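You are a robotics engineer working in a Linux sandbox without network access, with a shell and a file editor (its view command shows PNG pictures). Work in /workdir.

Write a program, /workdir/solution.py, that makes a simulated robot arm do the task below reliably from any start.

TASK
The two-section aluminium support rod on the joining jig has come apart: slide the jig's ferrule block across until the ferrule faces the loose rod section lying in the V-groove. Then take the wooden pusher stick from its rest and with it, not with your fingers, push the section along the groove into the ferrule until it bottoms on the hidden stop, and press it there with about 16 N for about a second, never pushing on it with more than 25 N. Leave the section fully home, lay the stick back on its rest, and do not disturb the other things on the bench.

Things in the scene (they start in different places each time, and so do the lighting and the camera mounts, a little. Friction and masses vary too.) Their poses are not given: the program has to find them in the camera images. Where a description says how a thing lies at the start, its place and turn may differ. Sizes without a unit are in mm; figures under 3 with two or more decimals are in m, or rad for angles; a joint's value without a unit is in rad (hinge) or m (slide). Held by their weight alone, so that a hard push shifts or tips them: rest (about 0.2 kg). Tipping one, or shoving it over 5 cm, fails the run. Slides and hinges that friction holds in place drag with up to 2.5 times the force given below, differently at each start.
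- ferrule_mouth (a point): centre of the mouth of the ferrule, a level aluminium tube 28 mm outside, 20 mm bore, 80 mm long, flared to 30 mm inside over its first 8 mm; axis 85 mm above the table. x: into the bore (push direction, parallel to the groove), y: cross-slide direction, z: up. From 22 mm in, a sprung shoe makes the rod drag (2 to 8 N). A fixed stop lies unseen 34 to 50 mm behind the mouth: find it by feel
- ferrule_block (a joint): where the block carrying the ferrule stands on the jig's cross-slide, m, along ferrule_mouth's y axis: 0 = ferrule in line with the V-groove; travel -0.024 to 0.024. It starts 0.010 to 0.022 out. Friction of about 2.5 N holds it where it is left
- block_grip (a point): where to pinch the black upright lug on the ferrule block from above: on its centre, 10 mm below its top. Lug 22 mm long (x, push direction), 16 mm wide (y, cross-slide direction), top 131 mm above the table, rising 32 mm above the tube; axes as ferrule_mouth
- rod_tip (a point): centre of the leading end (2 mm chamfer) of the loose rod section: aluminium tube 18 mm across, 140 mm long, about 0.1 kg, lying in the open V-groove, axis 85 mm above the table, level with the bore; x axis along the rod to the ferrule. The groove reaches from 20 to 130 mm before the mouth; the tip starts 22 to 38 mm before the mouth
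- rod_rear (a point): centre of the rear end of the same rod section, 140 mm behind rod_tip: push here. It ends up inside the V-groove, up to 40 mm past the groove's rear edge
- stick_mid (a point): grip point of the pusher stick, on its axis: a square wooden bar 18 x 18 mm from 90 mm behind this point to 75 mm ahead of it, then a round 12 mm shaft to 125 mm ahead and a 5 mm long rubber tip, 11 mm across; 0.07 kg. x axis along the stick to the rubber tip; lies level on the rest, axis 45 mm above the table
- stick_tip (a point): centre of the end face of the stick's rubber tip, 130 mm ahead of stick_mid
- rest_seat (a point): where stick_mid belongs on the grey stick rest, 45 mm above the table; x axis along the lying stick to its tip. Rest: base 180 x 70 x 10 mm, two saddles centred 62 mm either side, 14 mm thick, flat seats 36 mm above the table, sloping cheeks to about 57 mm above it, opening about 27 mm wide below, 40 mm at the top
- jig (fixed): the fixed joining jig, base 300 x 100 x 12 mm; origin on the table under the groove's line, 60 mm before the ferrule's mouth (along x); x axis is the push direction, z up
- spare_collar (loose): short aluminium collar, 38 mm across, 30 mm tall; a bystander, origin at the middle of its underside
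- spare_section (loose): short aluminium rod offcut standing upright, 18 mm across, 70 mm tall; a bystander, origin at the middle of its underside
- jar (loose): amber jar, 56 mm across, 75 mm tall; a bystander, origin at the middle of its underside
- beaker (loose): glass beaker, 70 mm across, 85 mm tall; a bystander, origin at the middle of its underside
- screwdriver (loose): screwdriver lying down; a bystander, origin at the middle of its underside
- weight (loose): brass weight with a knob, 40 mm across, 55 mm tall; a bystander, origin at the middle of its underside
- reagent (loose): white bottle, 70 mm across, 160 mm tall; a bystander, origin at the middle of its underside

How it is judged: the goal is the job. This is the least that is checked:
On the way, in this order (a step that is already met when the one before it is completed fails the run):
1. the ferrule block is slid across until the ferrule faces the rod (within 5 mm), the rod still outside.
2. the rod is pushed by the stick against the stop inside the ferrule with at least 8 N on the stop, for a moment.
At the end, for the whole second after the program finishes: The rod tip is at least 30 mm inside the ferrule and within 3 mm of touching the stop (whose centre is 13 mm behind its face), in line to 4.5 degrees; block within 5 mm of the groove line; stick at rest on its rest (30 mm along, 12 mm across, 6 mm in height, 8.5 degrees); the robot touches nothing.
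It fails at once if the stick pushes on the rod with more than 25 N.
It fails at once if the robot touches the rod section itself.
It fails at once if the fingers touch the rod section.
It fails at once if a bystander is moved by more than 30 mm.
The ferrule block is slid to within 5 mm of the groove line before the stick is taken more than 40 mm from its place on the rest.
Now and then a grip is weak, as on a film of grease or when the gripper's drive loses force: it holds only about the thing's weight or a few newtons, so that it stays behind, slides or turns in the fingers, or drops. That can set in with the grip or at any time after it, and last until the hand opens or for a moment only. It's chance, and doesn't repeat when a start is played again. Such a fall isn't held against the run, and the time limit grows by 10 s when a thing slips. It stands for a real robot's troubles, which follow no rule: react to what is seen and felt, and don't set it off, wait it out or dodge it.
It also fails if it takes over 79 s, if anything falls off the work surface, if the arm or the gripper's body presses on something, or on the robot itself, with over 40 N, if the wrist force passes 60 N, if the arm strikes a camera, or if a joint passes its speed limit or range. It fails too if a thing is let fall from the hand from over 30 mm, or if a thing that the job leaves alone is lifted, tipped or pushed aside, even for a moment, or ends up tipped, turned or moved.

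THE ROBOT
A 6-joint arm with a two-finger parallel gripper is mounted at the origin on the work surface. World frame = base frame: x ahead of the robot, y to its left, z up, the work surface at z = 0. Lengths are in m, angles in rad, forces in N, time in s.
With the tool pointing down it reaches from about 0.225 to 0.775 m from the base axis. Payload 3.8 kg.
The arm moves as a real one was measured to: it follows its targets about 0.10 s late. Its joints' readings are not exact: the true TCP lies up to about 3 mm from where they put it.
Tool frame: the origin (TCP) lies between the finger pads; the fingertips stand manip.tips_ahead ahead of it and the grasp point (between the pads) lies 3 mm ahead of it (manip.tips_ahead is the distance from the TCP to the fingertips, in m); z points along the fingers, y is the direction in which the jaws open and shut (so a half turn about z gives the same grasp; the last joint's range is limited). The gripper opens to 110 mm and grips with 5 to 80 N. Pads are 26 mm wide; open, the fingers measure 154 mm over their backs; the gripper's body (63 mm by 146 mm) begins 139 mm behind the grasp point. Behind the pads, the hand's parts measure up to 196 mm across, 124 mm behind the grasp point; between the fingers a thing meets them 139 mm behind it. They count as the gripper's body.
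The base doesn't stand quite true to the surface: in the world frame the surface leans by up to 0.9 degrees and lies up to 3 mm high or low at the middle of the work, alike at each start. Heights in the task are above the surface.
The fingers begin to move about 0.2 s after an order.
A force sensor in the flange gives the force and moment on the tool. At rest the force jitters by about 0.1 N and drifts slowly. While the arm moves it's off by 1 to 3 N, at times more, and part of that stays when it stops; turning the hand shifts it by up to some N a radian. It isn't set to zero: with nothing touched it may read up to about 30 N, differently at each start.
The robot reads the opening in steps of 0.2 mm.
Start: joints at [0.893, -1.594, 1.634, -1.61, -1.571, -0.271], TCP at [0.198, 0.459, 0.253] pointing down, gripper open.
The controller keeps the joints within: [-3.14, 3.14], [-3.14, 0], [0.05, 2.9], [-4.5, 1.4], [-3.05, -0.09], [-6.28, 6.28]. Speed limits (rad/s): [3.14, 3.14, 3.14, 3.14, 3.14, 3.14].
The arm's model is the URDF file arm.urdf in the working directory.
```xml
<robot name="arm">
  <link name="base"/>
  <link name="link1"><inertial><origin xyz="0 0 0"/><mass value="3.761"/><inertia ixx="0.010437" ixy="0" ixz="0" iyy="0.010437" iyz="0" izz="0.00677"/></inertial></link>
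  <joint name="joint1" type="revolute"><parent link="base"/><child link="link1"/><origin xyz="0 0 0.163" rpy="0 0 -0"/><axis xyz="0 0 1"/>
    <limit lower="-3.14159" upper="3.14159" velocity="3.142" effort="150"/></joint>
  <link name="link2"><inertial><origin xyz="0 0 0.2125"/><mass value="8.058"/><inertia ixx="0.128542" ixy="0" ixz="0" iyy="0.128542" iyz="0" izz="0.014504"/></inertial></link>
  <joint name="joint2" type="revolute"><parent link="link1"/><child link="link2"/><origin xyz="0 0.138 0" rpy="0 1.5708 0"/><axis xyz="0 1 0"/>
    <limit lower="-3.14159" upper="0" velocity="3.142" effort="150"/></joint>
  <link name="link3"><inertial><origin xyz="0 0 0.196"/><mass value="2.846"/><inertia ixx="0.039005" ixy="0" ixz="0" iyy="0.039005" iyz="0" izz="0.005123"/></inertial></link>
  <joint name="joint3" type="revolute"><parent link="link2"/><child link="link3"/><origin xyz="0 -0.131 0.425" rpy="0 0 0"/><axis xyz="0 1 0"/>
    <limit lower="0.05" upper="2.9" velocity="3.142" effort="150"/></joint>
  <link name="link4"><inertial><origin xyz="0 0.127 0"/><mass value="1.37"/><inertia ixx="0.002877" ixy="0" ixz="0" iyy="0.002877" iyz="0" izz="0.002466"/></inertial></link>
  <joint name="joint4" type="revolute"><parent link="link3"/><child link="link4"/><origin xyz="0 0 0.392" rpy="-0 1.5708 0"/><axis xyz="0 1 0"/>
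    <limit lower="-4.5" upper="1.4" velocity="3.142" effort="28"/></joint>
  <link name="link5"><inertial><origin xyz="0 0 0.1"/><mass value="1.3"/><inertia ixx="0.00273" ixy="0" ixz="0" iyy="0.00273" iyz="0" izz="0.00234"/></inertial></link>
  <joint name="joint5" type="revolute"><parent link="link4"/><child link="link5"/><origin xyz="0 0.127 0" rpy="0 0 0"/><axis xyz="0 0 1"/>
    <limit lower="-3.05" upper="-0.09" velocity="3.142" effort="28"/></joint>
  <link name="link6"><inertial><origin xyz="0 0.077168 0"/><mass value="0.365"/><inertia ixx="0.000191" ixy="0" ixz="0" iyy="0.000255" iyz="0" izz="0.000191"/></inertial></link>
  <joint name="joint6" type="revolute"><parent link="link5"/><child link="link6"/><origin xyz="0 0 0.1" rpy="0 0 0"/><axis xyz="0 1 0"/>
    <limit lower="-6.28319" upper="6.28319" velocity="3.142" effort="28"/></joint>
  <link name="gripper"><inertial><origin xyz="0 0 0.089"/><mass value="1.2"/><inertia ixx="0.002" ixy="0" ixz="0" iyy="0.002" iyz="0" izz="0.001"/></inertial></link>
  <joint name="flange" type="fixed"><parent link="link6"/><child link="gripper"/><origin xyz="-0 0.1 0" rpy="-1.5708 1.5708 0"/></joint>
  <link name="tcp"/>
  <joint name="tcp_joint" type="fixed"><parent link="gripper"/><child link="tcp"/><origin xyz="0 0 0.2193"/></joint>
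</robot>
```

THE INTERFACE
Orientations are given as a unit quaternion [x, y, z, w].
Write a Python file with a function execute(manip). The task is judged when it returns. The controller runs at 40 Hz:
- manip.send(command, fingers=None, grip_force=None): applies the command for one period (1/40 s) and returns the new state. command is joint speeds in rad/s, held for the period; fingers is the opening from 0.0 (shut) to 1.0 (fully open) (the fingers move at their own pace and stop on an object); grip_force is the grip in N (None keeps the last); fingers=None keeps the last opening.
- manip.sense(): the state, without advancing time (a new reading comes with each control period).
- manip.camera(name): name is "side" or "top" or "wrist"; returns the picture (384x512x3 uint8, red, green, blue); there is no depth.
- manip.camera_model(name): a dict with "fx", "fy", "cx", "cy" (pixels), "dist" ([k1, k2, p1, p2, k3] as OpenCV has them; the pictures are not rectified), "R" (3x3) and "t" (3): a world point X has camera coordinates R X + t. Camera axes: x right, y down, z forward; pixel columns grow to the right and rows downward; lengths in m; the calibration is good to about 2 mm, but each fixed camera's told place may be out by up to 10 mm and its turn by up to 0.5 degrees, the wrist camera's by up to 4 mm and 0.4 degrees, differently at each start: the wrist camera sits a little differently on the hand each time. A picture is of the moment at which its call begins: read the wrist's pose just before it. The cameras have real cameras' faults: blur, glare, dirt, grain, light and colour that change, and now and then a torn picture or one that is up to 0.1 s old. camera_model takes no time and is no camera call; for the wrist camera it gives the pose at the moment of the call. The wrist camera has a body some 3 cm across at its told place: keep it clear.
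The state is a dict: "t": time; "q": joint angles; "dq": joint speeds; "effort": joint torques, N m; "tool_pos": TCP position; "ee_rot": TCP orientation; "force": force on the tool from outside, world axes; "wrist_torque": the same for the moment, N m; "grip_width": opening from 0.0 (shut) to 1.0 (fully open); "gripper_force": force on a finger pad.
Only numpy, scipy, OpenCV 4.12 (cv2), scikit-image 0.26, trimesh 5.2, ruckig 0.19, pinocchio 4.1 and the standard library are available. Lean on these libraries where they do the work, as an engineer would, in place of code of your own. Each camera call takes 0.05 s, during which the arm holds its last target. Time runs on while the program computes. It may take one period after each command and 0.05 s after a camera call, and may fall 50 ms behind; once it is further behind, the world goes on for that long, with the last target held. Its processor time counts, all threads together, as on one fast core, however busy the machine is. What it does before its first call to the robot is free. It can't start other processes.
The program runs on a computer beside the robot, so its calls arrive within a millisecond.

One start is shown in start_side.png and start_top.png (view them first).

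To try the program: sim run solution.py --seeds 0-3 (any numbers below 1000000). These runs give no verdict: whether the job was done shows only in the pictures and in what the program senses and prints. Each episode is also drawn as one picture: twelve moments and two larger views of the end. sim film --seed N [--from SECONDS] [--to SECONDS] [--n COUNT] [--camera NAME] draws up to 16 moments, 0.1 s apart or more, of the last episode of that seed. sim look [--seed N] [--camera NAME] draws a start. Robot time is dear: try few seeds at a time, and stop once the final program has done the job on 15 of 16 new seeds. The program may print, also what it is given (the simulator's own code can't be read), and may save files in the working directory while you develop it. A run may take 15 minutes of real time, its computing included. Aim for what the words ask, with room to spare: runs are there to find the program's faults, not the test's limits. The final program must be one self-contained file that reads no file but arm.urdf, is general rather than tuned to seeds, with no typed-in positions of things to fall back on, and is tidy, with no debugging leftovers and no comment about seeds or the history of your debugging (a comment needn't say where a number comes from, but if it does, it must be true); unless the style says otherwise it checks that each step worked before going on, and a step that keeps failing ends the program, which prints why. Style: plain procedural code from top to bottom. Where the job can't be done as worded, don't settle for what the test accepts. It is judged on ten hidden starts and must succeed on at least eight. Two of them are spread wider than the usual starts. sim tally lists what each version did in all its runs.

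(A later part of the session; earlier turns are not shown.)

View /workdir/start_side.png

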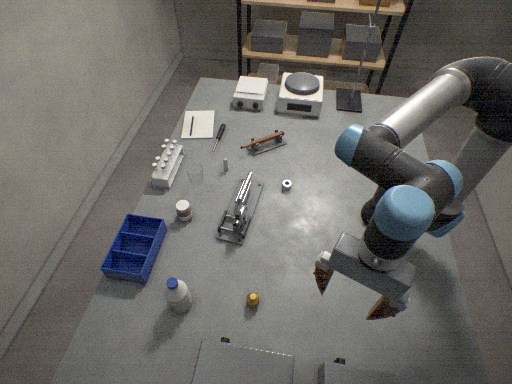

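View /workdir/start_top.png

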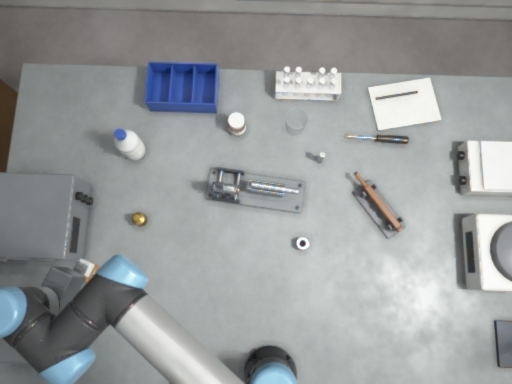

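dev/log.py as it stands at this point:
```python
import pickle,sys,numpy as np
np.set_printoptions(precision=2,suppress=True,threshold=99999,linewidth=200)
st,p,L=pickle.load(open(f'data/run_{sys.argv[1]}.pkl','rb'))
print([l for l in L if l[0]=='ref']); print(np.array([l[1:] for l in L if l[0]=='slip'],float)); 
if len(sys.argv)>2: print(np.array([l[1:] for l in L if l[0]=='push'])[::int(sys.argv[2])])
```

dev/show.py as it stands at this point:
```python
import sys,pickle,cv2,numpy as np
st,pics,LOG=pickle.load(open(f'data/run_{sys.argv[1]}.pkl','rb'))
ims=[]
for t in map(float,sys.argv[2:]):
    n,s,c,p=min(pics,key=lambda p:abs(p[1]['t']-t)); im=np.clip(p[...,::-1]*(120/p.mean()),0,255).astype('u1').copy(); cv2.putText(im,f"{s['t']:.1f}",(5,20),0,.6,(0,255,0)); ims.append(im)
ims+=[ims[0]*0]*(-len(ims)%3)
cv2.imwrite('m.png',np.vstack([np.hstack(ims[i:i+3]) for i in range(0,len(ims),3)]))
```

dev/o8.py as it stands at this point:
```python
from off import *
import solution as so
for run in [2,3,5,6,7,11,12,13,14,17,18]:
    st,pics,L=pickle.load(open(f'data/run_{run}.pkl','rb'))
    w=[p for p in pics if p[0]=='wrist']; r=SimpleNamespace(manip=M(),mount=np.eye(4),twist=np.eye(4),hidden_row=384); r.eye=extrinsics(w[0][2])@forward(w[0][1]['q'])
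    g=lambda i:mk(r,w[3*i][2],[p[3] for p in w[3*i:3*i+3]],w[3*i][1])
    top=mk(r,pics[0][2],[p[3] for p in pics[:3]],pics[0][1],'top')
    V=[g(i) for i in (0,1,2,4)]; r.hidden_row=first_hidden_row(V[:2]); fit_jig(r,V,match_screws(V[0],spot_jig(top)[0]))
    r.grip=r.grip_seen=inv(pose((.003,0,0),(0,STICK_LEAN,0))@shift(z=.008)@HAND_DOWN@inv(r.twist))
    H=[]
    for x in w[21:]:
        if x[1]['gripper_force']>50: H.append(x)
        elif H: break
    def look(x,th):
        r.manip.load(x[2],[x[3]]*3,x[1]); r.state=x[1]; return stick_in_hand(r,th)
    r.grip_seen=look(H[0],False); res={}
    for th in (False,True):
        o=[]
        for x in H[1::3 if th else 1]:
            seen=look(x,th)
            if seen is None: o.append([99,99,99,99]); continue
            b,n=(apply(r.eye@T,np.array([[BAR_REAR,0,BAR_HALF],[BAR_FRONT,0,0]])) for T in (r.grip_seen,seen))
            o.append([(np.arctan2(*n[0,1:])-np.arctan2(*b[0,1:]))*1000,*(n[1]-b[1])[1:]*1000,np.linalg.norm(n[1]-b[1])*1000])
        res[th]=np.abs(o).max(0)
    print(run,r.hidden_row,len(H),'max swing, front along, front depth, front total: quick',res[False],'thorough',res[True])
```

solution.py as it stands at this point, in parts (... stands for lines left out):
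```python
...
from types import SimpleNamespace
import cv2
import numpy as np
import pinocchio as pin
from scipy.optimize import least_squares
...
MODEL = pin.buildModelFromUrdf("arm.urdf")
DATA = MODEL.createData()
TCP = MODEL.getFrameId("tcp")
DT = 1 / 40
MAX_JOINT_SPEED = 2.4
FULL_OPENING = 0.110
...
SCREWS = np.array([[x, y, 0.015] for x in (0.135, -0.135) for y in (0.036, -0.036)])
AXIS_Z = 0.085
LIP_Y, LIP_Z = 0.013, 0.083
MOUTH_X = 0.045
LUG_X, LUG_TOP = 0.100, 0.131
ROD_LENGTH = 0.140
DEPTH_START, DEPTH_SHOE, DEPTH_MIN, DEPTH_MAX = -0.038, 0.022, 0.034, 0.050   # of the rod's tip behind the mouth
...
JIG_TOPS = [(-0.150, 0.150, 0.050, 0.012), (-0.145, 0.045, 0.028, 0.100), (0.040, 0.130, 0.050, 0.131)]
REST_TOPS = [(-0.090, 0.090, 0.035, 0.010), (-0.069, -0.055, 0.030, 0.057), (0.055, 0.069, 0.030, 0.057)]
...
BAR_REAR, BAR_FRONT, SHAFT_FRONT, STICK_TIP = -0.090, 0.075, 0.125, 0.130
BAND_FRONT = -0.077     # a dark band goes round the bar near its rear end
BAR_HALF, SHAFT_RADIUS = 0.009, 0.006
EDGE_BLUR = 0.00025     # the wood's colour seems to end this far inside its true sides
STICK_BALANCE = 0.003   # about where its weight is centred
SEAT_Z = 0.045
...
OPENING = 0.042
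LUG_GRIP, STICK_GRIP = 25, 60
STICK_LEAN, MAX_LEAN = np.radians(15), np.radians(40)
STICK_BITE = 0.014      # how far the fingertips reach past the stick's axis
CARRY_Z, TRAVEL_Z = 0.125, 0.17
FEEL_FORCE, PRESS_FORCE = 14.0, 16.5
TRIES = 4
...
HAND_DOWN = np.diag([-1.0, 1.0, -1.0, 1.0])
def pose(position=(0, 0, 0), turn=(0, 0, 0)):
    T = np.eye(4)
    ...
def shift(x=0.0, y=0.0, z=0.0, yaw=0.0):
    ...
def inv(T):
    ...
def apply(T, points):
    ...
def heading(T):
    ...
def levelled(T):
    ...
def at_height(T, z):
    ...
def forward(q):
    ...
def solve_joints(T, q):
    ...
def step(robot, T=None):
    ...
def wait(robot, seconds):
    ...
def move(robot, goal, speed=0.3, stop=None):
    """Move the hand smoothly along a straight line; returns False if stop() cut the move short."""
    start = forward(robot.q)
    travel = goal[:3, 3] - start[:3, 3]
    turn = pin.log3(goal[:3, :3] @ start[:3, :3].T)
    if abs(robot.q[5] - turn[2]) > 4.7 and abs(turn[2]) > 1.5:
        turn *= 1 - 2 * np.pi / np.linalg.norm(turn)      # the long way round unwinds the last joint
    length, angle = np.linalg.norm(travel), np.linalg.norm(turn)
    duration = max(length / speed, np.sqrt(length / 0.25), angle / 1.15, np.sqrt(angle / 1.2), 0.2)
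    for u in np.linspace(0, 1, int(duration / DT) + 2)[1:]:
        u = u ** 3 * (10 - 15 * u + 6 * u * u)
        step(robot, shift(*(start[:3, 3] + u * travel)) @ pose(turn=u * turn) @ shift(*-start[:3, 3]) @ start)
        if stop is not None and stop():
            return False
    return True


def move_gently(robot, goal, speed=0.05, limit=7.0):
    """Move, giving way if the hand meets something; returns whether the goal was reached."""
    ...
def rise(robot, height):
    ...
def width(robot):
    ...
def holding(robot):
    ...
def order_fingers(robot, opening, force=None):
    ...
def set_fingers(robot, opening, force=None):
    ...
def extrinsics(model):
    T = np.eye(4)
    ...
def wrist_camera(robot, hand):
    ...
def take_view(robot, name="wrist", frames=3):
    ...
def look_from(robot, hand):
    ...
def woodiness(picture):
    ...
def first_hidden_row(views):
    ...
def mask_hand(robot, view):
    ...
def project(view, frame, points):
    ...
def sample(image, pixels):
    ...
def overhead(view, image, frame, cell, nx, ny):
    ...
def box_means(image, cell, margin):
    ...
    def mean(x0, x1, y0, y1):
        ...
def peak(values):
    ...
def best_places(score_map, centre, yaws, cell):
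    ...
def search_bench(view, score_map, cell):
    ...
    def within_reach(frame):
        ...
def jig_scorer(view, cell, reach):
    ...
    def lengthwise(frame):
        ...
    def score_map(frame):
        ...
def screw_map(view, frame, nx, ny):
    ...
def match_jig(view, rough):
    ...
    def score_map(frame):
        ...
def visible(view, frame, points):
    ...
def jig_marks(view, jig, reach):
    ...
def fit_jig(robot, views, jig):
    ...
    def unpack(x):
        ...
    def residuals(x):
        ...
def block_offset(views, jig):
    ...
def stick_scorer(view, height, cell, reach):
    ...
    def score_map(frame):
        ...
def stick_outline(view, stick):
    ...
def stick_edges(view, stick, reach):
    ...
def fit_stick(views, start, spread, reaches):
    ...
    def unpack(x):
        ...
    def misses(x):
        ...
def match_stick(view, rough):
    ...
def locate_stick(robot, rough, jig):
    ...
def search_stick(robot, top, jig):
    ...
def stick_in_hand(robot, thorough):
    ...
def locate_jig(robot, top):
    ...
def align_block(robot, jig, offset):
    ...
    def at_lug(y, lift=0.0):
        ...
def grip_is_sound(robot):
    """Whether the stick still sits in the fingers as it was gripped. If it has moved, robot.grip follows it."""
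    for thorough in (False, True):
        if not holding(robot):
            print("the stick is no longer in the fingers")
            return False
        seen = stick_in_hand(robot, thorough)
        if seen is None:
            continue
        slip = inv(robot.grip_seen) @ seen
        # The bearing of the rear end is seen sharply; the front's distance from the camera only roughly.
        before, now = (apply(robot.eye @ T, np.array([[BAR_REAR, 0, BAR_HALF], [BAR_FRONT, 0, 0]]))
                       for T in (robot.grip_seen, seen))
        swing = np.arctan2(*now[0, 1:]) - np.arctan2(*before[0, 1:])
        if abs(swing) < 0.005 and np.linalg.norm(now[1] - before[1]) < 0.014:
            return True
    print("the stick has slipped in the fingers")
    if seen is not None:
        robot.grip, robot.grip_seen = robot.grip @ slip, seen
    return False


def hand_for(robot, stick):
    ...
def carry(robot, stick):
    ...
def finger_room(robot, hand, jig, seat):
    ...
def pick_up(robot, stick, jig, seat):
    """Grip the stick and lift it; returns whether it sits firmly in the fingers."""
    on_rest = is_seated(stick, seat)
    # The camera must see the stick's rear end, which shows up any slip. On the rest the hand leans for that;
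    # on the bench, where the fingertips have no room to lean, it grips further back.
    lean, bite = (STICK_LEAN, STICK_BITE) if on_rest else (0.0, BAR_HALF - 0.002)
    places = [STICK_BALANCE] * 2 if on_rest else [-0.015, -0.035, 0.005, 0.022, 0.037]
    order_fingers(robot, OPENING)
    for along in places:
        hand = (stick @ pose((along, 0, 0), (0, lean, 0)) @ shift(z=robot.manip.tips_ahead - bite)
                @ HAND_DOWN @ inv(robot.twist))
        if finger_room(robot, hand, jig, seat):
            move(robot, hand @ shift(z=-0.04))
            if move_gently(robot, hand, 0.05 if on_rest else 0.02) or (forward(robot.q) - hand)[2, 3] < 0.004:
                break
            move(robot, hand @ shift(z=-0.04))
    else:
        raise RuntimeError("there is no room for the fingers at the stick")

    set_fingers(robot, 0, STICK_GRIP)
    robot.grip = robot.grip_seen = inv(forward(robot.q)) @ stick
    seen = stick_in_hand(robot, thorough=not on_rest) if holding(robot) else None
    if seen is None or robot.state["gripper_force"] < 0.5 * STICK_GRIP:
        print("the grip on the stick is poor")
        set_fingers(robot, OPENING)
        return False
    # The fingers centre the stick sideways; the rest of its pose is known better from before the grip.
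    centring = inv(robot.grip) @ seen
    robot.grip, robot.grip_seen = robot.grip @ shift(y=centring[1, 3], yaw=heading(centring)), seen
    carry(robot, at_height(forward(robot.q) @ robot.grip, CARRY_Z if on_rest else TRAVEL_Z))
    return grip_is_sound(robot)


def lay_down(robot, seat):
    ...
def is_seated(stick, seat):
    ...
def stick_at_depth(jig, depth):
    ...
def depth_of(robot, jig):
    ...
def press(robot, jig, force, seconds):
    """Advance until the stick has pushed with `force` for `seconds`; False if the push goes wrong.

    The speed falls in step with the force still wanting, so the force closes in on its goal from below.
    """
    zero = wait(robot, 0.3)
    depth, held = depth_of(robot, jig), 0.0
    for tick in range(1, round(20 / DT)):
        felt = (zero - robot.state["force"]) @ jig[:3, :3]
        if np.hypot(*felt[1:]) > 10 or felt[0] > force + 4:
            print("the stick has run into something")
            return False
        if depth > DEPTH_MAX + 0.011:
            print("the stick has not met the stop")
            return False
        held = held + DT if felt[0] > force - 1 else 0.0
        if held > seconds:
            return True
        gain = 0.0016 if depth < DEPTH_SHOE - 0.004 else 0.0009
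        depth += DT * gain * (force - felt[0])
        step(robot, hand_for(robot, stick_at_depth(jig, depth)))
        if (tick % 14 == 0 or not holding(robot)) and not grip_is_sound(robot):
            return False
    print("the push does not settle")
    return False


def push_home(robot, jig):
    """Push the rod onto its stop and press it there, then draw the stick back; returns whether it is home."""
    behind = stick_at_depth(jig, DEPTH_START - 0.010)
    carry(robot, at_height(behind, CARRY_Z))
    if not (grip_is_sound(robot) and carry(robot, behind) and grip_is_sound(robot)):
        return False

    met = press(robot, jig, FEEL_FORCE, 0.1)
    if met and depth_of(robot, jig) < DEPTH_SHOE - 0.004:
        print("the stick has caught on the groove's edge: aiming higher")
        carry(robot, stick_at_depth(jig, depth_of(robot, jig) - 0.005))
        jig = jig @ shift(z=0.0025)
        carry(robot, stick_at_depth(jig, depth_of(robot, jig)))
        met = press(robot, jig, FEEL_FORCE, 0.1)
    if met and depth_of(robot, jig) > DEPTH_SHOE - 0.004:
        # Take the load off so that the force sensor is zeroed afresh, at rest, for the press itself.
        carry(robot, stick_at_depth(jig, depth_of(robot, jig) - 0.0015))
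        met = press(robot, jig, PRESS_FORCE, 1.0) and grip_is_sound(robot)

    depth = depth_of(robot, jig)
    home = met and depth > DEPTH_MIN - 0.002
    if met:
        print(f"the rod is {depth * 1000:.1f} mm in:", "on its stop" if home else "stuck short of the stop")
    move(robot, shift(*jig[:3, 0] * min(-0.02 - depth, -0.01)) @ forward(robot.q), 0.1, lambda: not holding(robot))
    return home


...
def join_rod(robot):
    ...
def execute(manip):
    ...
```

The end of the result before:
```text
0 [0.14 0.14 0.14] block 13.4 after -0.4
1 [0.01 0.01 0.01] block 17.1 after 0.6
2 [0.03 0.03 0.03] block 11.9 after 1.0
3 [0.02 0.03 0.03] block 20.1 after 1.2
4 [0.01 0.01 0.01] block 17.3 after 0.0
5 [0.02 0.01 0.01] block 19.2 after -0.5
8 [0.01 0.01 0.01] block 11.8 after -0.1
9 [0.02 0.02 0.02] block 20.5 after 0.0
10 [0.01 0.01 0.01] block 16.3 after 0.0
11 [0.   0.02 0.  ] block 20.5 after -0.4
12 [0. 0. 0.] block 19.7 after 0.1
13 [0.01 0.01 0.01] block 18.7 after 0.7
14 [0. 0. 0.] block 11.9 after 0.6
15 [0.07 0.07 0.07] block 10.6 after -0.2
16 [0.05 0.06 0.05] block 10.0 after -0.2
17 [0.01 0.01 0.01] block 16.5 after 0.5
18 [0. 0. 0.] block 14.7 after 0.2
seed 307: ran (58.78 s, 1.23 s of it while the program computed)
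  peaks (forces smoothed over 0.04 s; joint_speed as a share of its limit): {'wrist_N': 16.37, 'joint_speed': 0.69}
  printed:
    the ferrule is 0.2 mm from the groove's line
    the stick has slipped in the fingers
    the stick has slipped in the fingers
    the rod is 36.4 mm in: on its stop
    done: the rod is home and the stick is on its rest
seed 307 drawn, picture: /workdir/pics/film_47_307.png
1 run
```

```bash
cd /workdir; f=$(sim film --seed 307 --from 16.5 --to 31.5 --n 16 --camera wrist | sed 's/picture: //'); cp $f m.png
```

View /workdir/m.png

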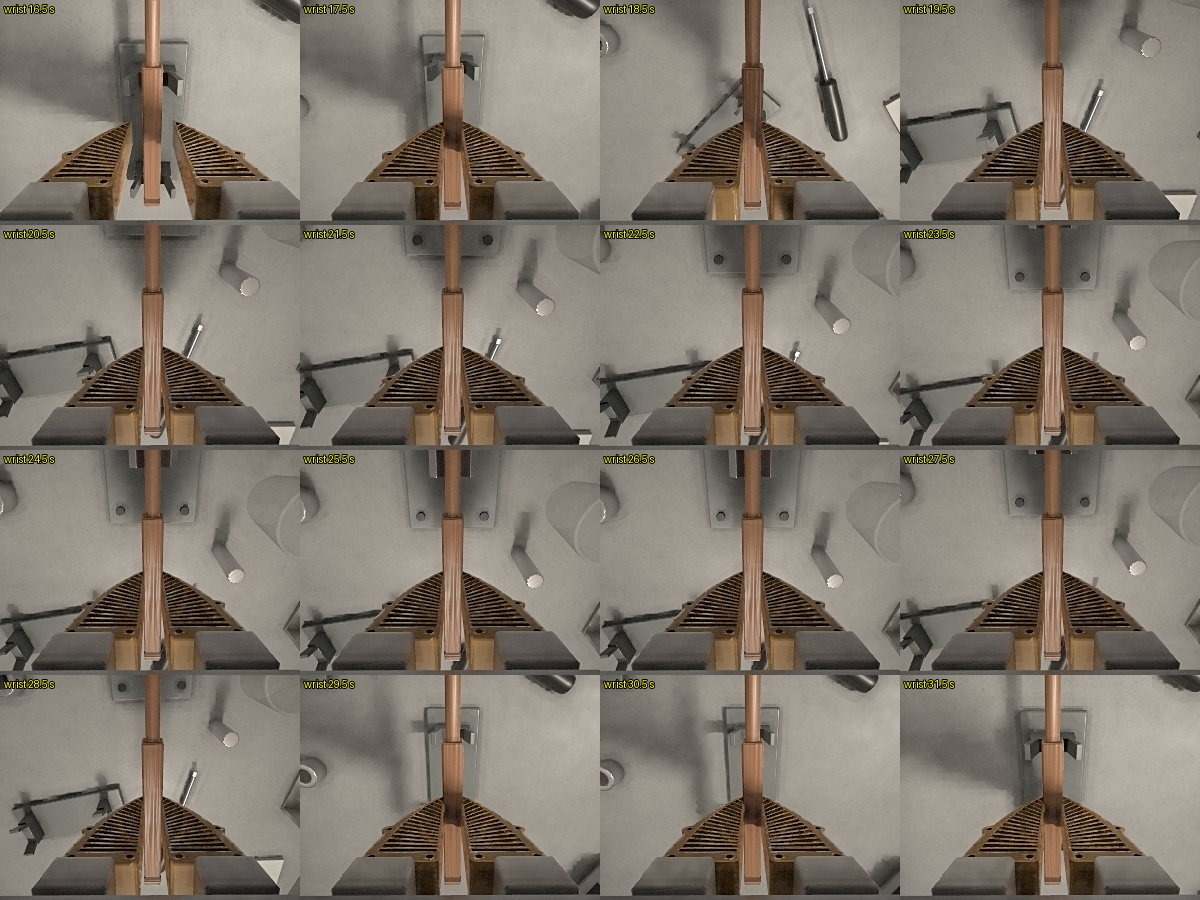

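```bash
cd /workdir; python3 - <<'E'
s=open('solution.py').read()
s=s.replace('''        if seen is None:
            continue
        slip =''','''        if seen is None:
            print("   unseen", robot.state["t"], thorough)
            continue
        slip =''')
s=s.replace('''            return True
    print("the stick has slipped in the fingers")
''','''            return True
        print("   suspect", round(robot.state["t"], 2), thorough, round(swing * 1000, 1), (now[1] - before[1]) * 1000, robot.state["gripper_force"], width(robot))
    print("the stick has slipped in the fingers")
    raise RuntimeError("dev stop")
''').replace('''    home = met and''','''    raise RuntimeError("dev stop")
    home = met and''')
open('dev/t.py','w').write(s+open('dev/wrap.py').read())
E
sim run dev/t.py --seeds 307; sed -i 's/^for run in .*/for run in [int(a) for a in sys.argv[1:]]:/; s/fit_jig(r,V,match_screws(V\[0\],spot_jig(top)\[0\]))/fit_jig(r,V,match_jig(V[0],V[0].hand@HAND_DOWN@shift(-.06,0,-.25)))/' dev/o8.py
cat > dev/o9.py <<'E'
sys_argv=None
exec(open('dev/o8.py').read())
ims=[]
for x in H[:1]+H[2::3]:
    v=mk(r,x[2],[x[3]],x[1]); f=fit_stick([v],v.hand@r.grip_seen,np.array([0.01, 0.003, 0.008, 0.1, 0.03]),(10,3))
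    px=project(v,v.hand@r.grip_seen,np.array([BAR_REAR,0,BAR_HALF])); u,w_=int(px[0]),int(px[1])
    print(round(x[1]['t'],1),f.good,px,(project(v,f.pose,np.array([BAR_REAR,0,BAR_HALF]))-px),(v.wood[w_-22:w_+10:2,u-3:u+4].mean(1)*100).round())
    ims.append(cv2.resize(x[3][310:384,u-22:u+22,::-1],None,fx=4,fy=4,interpolation=cv2.INTER_CUBIC))
cv2.imwrite('m.png',np.hstack(ims))
E
python3 dev/o9.py 20
```

View /workdir/m.png

```text
seed 307: ran (27.21 s, 0.71 s of it while the program computed)
  peaks (forces smoothed over 0.04 s; joint_speed as a share of its limit): {'wrist_N': 13.41, 'joint_speed': 0.69}
  printed:
    the ferrule is 0.0 mm from the groove's line
       suspect 25.52 False 6.2 [-0.2545 -0.0435  2.995 ] 59.999457673184224 0.015560271493212667
       suspect 25.52 True 6.8 [-0.2518 -0.0679  3.4124] 59.999457673184224 0.015560271493212667
    the stick has slipped in the fingers
    stopped: dev stop
    record 20
seed 307 drawn, picture: /workdir/pics/film_48_307.png
1 run
20 372 22 max swing, front along, front depth, front total: quick [6.52 0.87 6.04 6.1 ] thorough [6.58 3.96 4.95 5.  ]
16.8 True [265.72 359.08] [ 0.01 -0.03] [39. 40. 39. 37. 32. 28. 26. 26. 27. 28. 26. 17.  6. -1. -3. -4.]
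18.7 True [265.72 359.08] [-0.4  -0.06] [32. 32. 32. 29. 26. 23. 20. 18. 20. 23. 21. 15.  7.  3.  1.  1.]
20.3 True [265.72 359.08] [ 0.09 -0.67] [33. 33. 32. 30. 26. 23. 20. 19. 21. 23. 21. 15.  9.  7.  4.  2.]
21.5 True [265.72 359.08] [-0.2  -0.14] [32. 32. 31. 29. 25. 22. 19. 17. 19. 21. 19. 13.  8.  5.  3.  2.]
22.7 True [265.72 359.08] [-0.3 -0.3] [32. 32. 32. 29. 26. 23. 19. 17. 20. 22. 20. 14.  9.  5.  3.  2.]
23.9 True [265.72 359.08] [-0.46 -1.02] [31. 31. 30. 28. 25. 22. 20. 19. 23. 24. 20. 10.  3.  1. -0. -0.]
25.1 True [265.72 359.08] [ 0.12 -0.4 ] [33. 33. 32. 30. 26. 22. 19. 17. 18. 20. 20. 14.  6.  2. -0. -0.]
25.6 True [265.72 359.08] [-0.5   2.86] [32. 33. 32. 30. 27. 23. 19. 16. 16. 18. 21. 19. 11.  4.  0. -0.]
```

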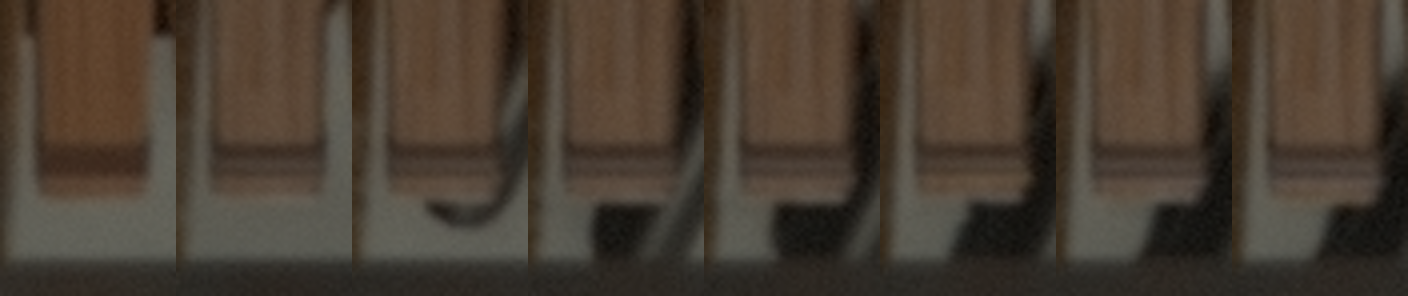

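```bash
cd /workdir; sed -i 's/if abs(swing) < 0.005 and/if abs(swing) < 0.009 and/' solution.py; md5sum solution.py; for r in 400-403 404-407; do sim run solution.py --seeds $r | grep -v "drawn\|printed\| run$"; done
```

```text
50653dcd13cc526620c7ae488f4c6fa5  solution.py
seed 400: ran (38.5 s, 0.88 s of it while the program computed)
  peaks (forces smoothed over 0.04 s; joint_speed as a share of its limit): {'wrist_N': 16.53, 'joint_speed': 0.69}
    the ferrule is 0.5 mm from the groove's line
    the rod is 42.7 mm in: on its stop
    done: the rod is home and the stick is on its rest
seed 401: ran (43.17 s, 0.49 s of it while the program computed)
  peaks (forces smoothed over 0.04 s; joint_speed as a share of its limit): {'wrist_N': 16.39, 'joint_speed': 0.69}
    the ferrule is 0.2 mm from the groove's line
    the stick is no longer in the fingers
    the rod is 46.2 mm in: on its stop
    done: the rod is home and the stick is on its rest
seed 402: ran (36.71 s, 0.56 s of it while the program computed)
  peaks (forces smoothed over 0.04 s; joint_speed as a share of its limit): {'wrist_N': 16.21, 'joint_speed': 0.69}
    the ferrule is -0.0 mm from the groove's line
    the rod is 35.6 mm in: on its stop
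    done: the rod is home and the stick is on its rest
seed 403: ran (36.45 s, 0.4 s of it while the program computed)
  peaks (forces smoothed over 0.04 s; joint_speed as a share of its limit): {'wrist_N': 16.37, 'joint_speed': 0.69}
    the ferrule is 0.2 mm from the groove's line
    the rod is 39.7 mm in: on its stop
    done: the rod is home and the stick is on its rest
seed 404: ran (35.83 s, 0.53 s of it while the program computed)
  peaks (forces smoothed over 0.04 s; joint_speed as a share of its limit): {'wrist_N': 16.8, 'joint_speed': 0.69}
    the ferrule is -0.2 mm from the groove's line
    the rod is 40.6 mm in: on its stop
    done: the rod is home and the stick is on its rest
seed 405: ran (38.58 s, 0.46 s of it while the program computed)
  peaks (forces smoothed over 0.04 s; joint_speed as a share of its limit): {'wrist_N': 16.63, 'joint_speed': 0.69}
    the ferrule is -0.9 mm from the groove's line
    the rod is 47.8 mm in: on its stop
    done: the rod is home and the stick is on its rest
seed 406: ran (41.88 s, 1.03 s of it while the program computed)
  peaks (forces smoothed over 0.04 s; joint_speed as a share of its limit): {'wrist_N': 16.36, 'joint_speed': 0.69}
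    the ferrule is 0.6 mm from the groove's line
    the rod is 57.1 mm in: on its stop
    done: the rod is home and the stick is on its rest
seed 407: ran (40.6 s, 0.5 s of it while the program computed)
  peaks (forces smoothed over 0.04 s; joint_speed as a share of its limit): {'wrist_N': 16.7, 'joint_speed': 0.69}
    the ferrule is 1.8 mm from the groove's line
    the ferrule is 0.1 mm from the groove's line
    the rod is 39.7 mm in: on its stop
    done: the rod is home and the stick is on its rest
```

```bash
cd /workdir; cp pics/$(ls -t pics | grep _406 | head -1) m2.png; python3 - <<'E'
s=open('solution.py').read()
s=s.replace('''        if np.hypot(*felt''','''        LOG.append(("push", robot.state["t"], depth * 1000, *felt))
        if np.hypot(*felt''').replace('''        if abs(swing) <''','''        LOG.append(("slip", robot.state["t"], thorough, swing * 1000, *(now[1] - before[1]) * 1000, robot.state["gripper_force"]))
        if abs(swing) <''').replace('''    centring = inv(robot.grip) @ seen
''','''    centring = inv(robot.grip) @ seen
    print("centring", centring[:3, 3] * 1000, "jig", jig[:3, 3], jig[2, :2], "seat", seat[:3, 3], "mount", robot.mount[:3, 3] * 1000, pin.log3(robot.mount[:3, :3]), heading(robot.twist))
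''').replace('''    return home
''','''    raise RuntimeError("dev stop")
''')
open('dev/t.py','w').write(s+open('dev/wrap.py').read())
E
sim run dev/t.py --seeds 406; python3 dev/log.py 21 8; python3 dev/show.py 21 2.8 4.5 6.2 12 14.5 28
```

View /workdir/m.png

```text
seed 406: ran (31.1 s, 0.33 s of it while the program computed)
  peaks (forces smoothed over 0.04 s; joint_speed as a share of its limit): {'wrist_N': 16.02, 'joint_speed': 0.69}
  printed:
    the ferrule is 0.5 mm from the groove's line
    centring [2.6772 0.5599 3.4967] jig [ 0.6309  0.0891 -0.004 ] [ 0.0031 -0.0021] seat [ 0.415  -0.3802  0.0414] mount [ 1.5152 -1.6914  0.0202] [-0.0007  0.0029  0.0011] -0.01369502035536102
    the rod is 47.4 mm in: on its stop
    stopped: dev stop
    record 21
seed 406 drawn, picture: /workdir/pics/film_57_406.png
1 run
[]
[[17.95  0.    0.41  0.   -0.64 -1.01 60.  ]
 [19.07  0.    0.19  0.13 -0.55  2.01 60.  ]
 [19.55  0.    0.11  0.09  0.11  1.69 60.  ]
 [20.25  0.   -0.2   0.08 -0.72  1.34 60.  ]
 [20.65  0.   -0.02  0.09 -0.36  1.34 60.  ]
 [21.05  0.   -0.57  0.13  2.08  1.55 60.  ]
 [21.45  0.   -0.17  0.1   0.06  1.59 60.  ]
 [21.85  0.   -0.26  0.08 -0.7   1.28 60.  ]
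 [22.25  0.    0.17  0.09 -0.38  1.3  60.  ]
 [22.65  0.   -0.28  0.14  2.11  1.37 60.  ]
 [23.05  0.    0.27  0.1   0.21  1.76 60.  ]
 [23.45  0.   -0.25  0.1  -0.19  3.18 60.  ]
 [23.85  0.   -0.27  0.08 -0.57  1.75 60.  ]
 [24.25  0.   -1.76  0.14  2.14  2.62 60.  ]
 [24.65  0.   -0.65  0.1  -0.06  1.73 60.  ]
 [25.05  0.   -0.26  0.09 -0.54  1.83 60.  ]
 [25.45  0.   -0.22  0.09 -0.65  1.72 60.  ]
 [25.85  0.    0.52  0.13  2.15  1.17 60.  ]
 [26.25  0.    0.67  0.1   0.19  1.69 60.  ]
 [26.65  0.    1.36  0.04 -0.39  1.91 60.  ]
 [27.75  0.    0.31  0.02  0.07  1.96 60.  ]
 [28.15  0.    0.14 -0.02 -0.62  1.99 60.  ]
 [28.55  0.    0.17 -0.01 -0.48  2.06 60.  ]
 [28.95  0.   -0.08  0.05  2.41  3.34 60.  ]
 [29.07  0.    0.31 -0.    0.02  1.8  60.  ]]
[[ 19.9  -47.97   0.01   0.17  -0.02]
 [ 20.1  -43.61   0.12  -0.15   0.05]
 [ 20.35 -39.18   0.84   0.03  -0.02]
 [ 20.55 -34.91   0.84   0.15   0.2 ]
 [ 20.8  -30.61   0.88  -0.54  -0.01]
 [ 21.   -26.25  -0.03  -0.09  -0.14]
 [ 21.25 -21.91   0.7   -0.2   -0.01]
 [ 21.45 -17.53   0.25  -0.32   0.57]
 [ 21.7  -13.24   0.62   0.1   -0.07]
 [ 21.95  -8.91   0.45  -0.07   0.48]
 [ 22.15  -4.72   0.82  -0.07   0.03]
 [ 22.4   -0.53   1.54  -0.52  -0.48]
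 [ 22.6    3.64   0.64  -0.53   0.63]
 [ 22.85   7.89   0.98  -0.51   0.68]
 [ 23.05  12.13   0.24  -0.17   0.49]
 [ 23.3   16.41   0.73  -0.34  -0.07]
 [ 23.55  19.56   0.42   0.32   0.13]
 [ 23.75  21.99   0.84  -0.5    0.02]
 [ 24.    24.36   0.89  -0.33   0.49]
 [ 24.2   26.67   1.94  -0.36  -0.24]
 [ 24.45  28.75   2.47  -0.15  -0.46]
 [ 24.65  30.86   1.47  -0.47  -0.21]
 [ 24.9   33.13   1.5   -0.2   -0.01]
 [ 25.15  35.37   1.79  -0.11   0.14]
 [ 25.35  37.63   1.25  -0.3    0.23]
 [ 25.6   39.95   1.07  -0.47   0.36]
 [ 25.8   42.29   1.14  -0.05   0.17]
 [ 26.05  44.56   1.71  -0.24   0.69]
 [ 26.25  46.84   1.31  -0.07   0.38]
 [ 26.5   48.61   9.03  -0.37   1.2 ]
 [ 26.75  49.08  12.9   -0.72   0.92]
 [ 27.45  46.46   0.08   0.09   0.25]
 [ 27.65  48.9    9.53   0.44   0.17]
 [ 27.9   49.57  15.15  -0.3   -0.03]
 [ 28.1   49.72  16.02  -0.55   0.04]
 [ 28.35  49.77  16.47  -0.38   0.12]
 [ 28.55  49.77  16.51  -0.54   0.24]
 [ 28.8   49.78  16.46  -0.62   0.01]
 [ 29.05  49.78  16.53  -0.46  -0.01]]
```

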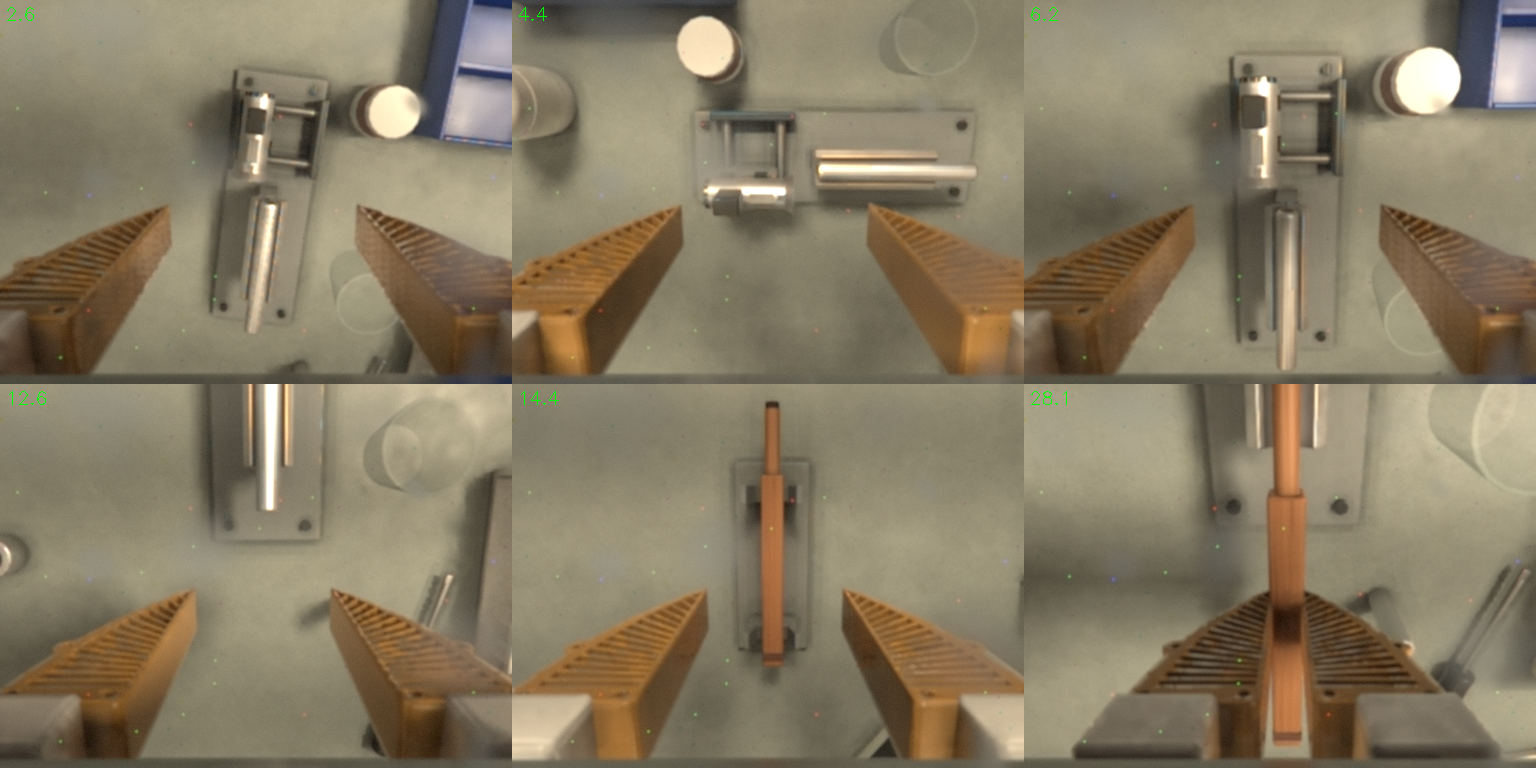

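View /workdir/m2.png

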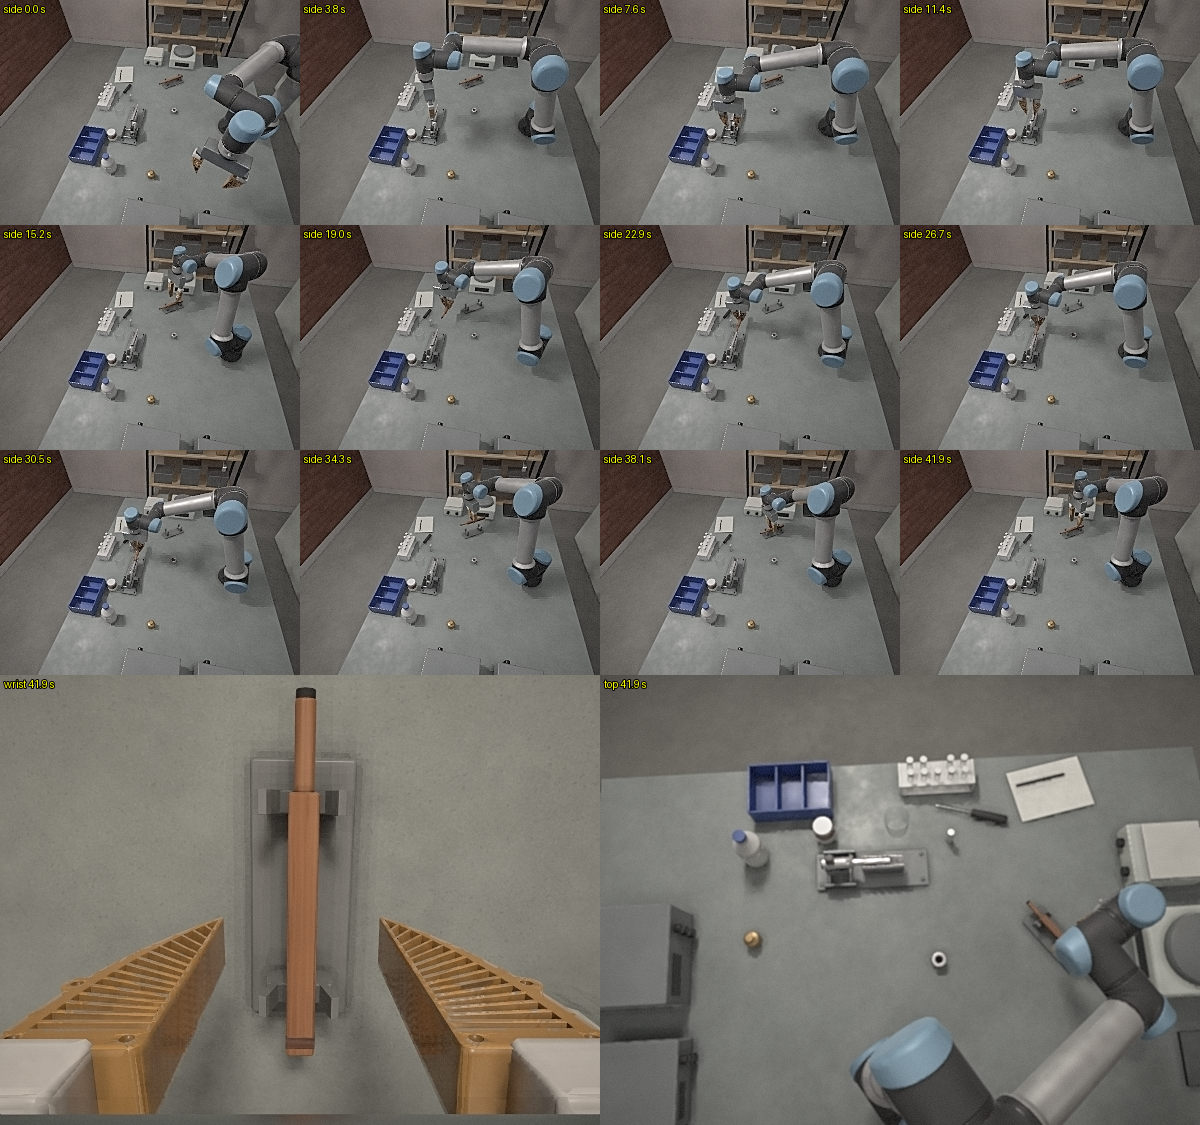

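```bash
cd /workdir; md5sum solution.py; for r in 408-411 412-415; do sim run solution.py --seeds $r | grep -v "drawn\|printed\| run$"; done; sim tally solution.py
```

```text
50653dcd13cc526620c7ae488f4c6fa5  solution.py
seed 408: ran (37.33 s, 0.88 s of it while the program computed)
  peaks (forces smoothed over 0.04 s; joint_speed as a share of its limit): {'wrist_N': 16.72, 'joint_speed': 0.69}
    the ferrule is 0.1 mm from the groove's line
    the rod is 45.5 mm in: on its stop
    done: the rod is home and the stick is on its rest
seed 409: ran (36.03 s, 0.6 s of it while the program computed)
  peaks (forces smoothed over 0.04 s; joint_speed as a share of its limit): {'wrist_N': 16.18, 'joint_speed': 0.69}
    the ferrule is -0.0 mm from the groove's line
    the rod is 35.3 mm in: on its stop
    done: the rod is home and the stick is on its rest
seed 410: ran (55.23 s, 0.96 s of it while the program computed)
  peaks (forces smoothed over 0.04 s; joint_speed as a share of its limit): {'wrist_N': 16.33, 'joint_speed': 0.69}
    the ferrule is 0.8 mm from the groove's line
    the stick has slipped in the fingers
    the rod is 45.4 mm in: on its stop
    done: the rod is home and the stick is on its rest
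seed 411: ran (40.61 s, 0.76 s of it while the program computed)
  peaks (forces smoothed over 0.04 s; joint_speed as a share of its limit): {'wrist_N': 16.22, 'joint_speed': 0.76}
    the ferrule is -0.1 mm from the groove's line
    the rod is 41.0 mm in: on its stop
    done: the rod is home and the stick is on its rest
seed 412: ran (37.75 s, 0.92 s of it while the program computed)
  peaks (forces smoothed over 0.04 s; joint_speed as a share of its limit): {'wrist_N': 16.13, 'joint_speed': 0.69}
    the ferrule is -0.9 mm from the groove's line
    the rod is 49.8 mm in: on its stop
    done: the rod is home and the stick is on its rest
seed 413: ran (38.03 s, 0.65 s of it while the program computed)
  peaks (forces smoothed over 0.04 s; joint_speed as a share of its limit): {'wrist_N': 16.7, 'joint_speed': 0.69}
    the ferrule is -0.3 mm from the groove's line
    the rod is 46.6 mm in: on its stop
    done: the rod is home and the stick is on its rest
seed 414: ran (38.84 s, 0.62 s of it while the program computed)
  peaks (forces smoothed over 0.04 s; joint_speed as a share of its limit): {'wrist_N': 16.37, 'joint_speed': 0.69}
    the ferrule is 0.6 mm from the groove's line
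    the rod is 52.4 mm in: on its stop
    done: the rod is home and the stick is on its rest
seed 415: ran (39.48 s, 0.91 s of it while the program computed)
  peaks (forces smoothed over 0.04 s; joint_speed as a share of its limit): {'wrist_N': 16.68, 'joint_speed': 0.68}
    the ferrule is -0.5 mm from the groove's line
    the rod is 48.3 mm in: on its stop
    done: the rod is home and the stick is on its rest
versions 1-11: 22 runs
version 12, dev/fa.py: 1 runs, on seeds 53; peak wrist force 16 N, highest fall 87 mm, largest shift of a thing to be left alone 0 mm
version 13, dev/fb.py: 1 runs, on seeds 54; peak wrist force 16 N, highest fall 1 mm, largest shift of a thing to be left alone 0 mm
version 14, dev/fc.py: 1 runs, on seeds 55; peak wrist force 16 N, highest fall 64 mm, largest shift of a thing to be left alone 0 mm
version 15, dev/fa.py: 1 runs, on seeds 56; peak wrist force 16 N, highest fall 24 mm, largest shift of a thing to be left alone 0 mm
version 16, solution.py: 9 runs, on seeds 17,200-207; peak wrist force 17 N, highest fall 0 mm, largest shift of a thing to be left alone 0 mm
version 17, dev/t.py: 2 runs, on seeds 201,205; peak wrist force 17 N, highest fall 0 mm, largest shift of a thing to be left alone 0 mm
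version 18, solution.py: 8 runs, on seeds 300-307; peak wrist force 17 N, highest fall 0 mm, largest shift of a thing to be left alone 0 mm
version 19, dev/t.py: 1 runs, on seeds 307; peak wrist force 2 N, highest fall 0 mm, largest shift of a thing to be left alone 0 mm
version 20, solution.py: 1 runs, on seeds 307; peak wrist force 16 N, highest fall 0 mm, largest shift of a thing to be left alone 0 mm
version 21, dev/t.py: 1 runs, on seeds 307; peak wrist force 13 N, highest fall 0 mm, largest shift of a thing to be left alone 0 mm
version 22, solution.py as it stands: 16 runs, on seeds 400-415; peak wrist force 17 N, highest fall 1 mm, largest shift of a thing to be left alone 0 mm
version 23, dev/t.py: 1 runs, on seeds 406; peak wrist force 16 N, highest fall 0 mm, largest shift of a thing to be left alone 0 mm
```

```bash
cd /workdir; python3 - <<'E'
import cv2,glob,re,numpy as np
T=[]
for s in range(400,416):
    f=min(glob.glob(f'pics/film_*_{s}.png'),key=lambda p:int(p.split('_')[1])); im=cv2.imread(f)
    t=np.hstack([cv2.resize(im[675:1075,220:380],(120,300)),cv2.resize(im[810:970,750:990],(450,300),interpolation=cv2.INTER_CUBIC)])
    t=np.clip(t*(125/t.mean()),0,255).astype('u1'); cv2.putText(t,str(s),(125,22),0,.7,(0,255,0),2); T.append(t)
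cv2.imwrite('m.png',np.vstack([np.hstack(T[i:i+4]) for i in range(0,16,4)]))
E
grep -n -i "seed\|debug\|LOG\b" solution.py; wc -l solution.py
```

View /workdir/m.png

```text
207:        grey=np.log(cv2.cvtColor(picture, cv2.COLOR_RGB2GRAY) + 4), wood=woodiness(picture),
441:        likeness = np.log(np.clip(sides, 0, 0.4) + 0.03).mean(axis=0) - 0.5 * np.log(mottle + 0.05)
865 solution.py
```

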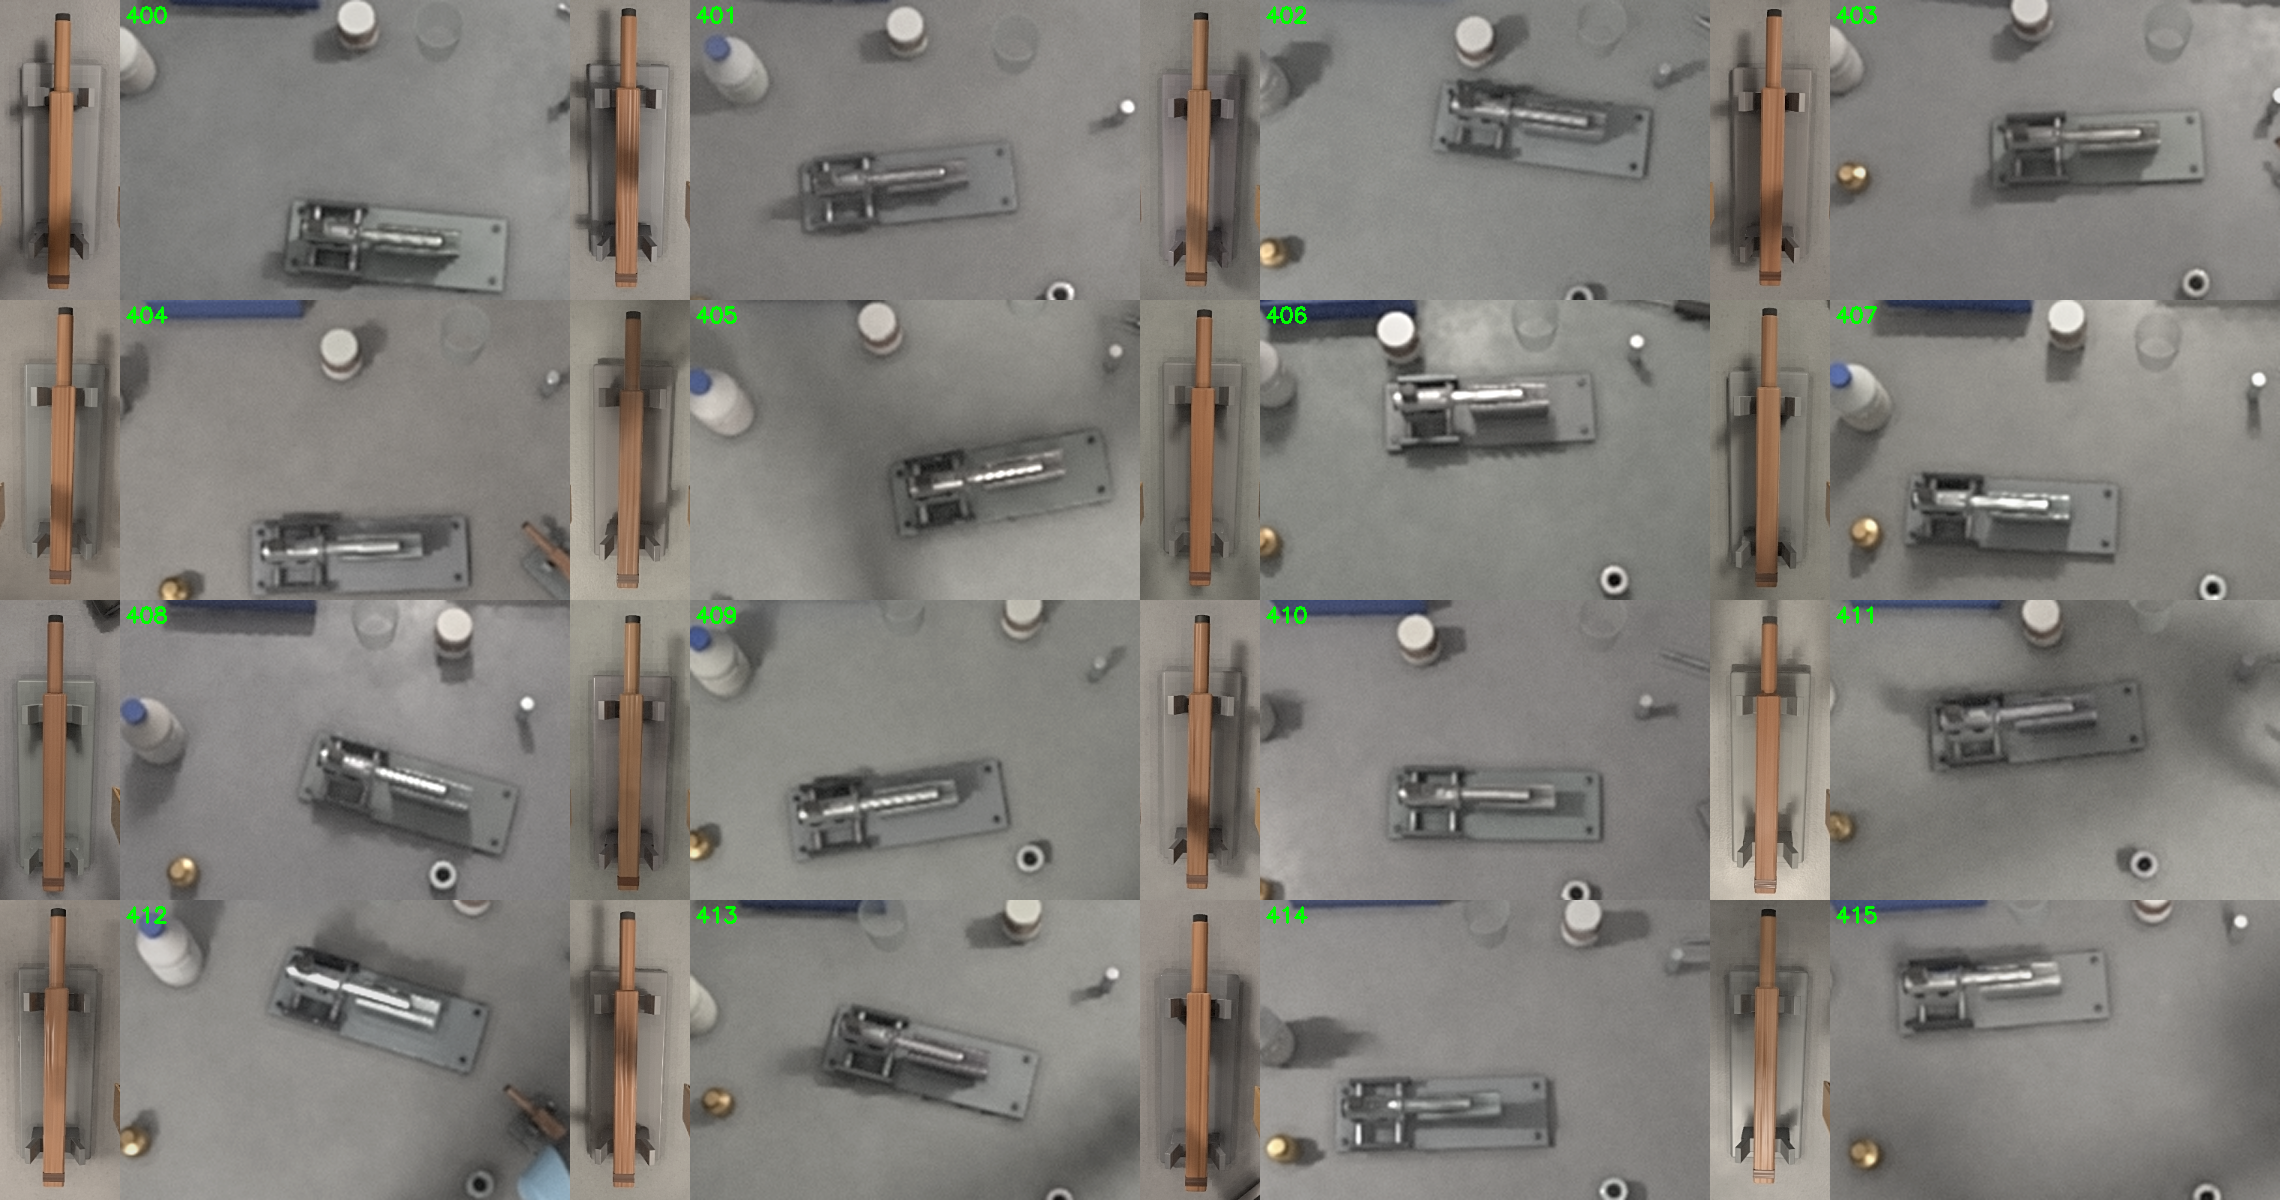

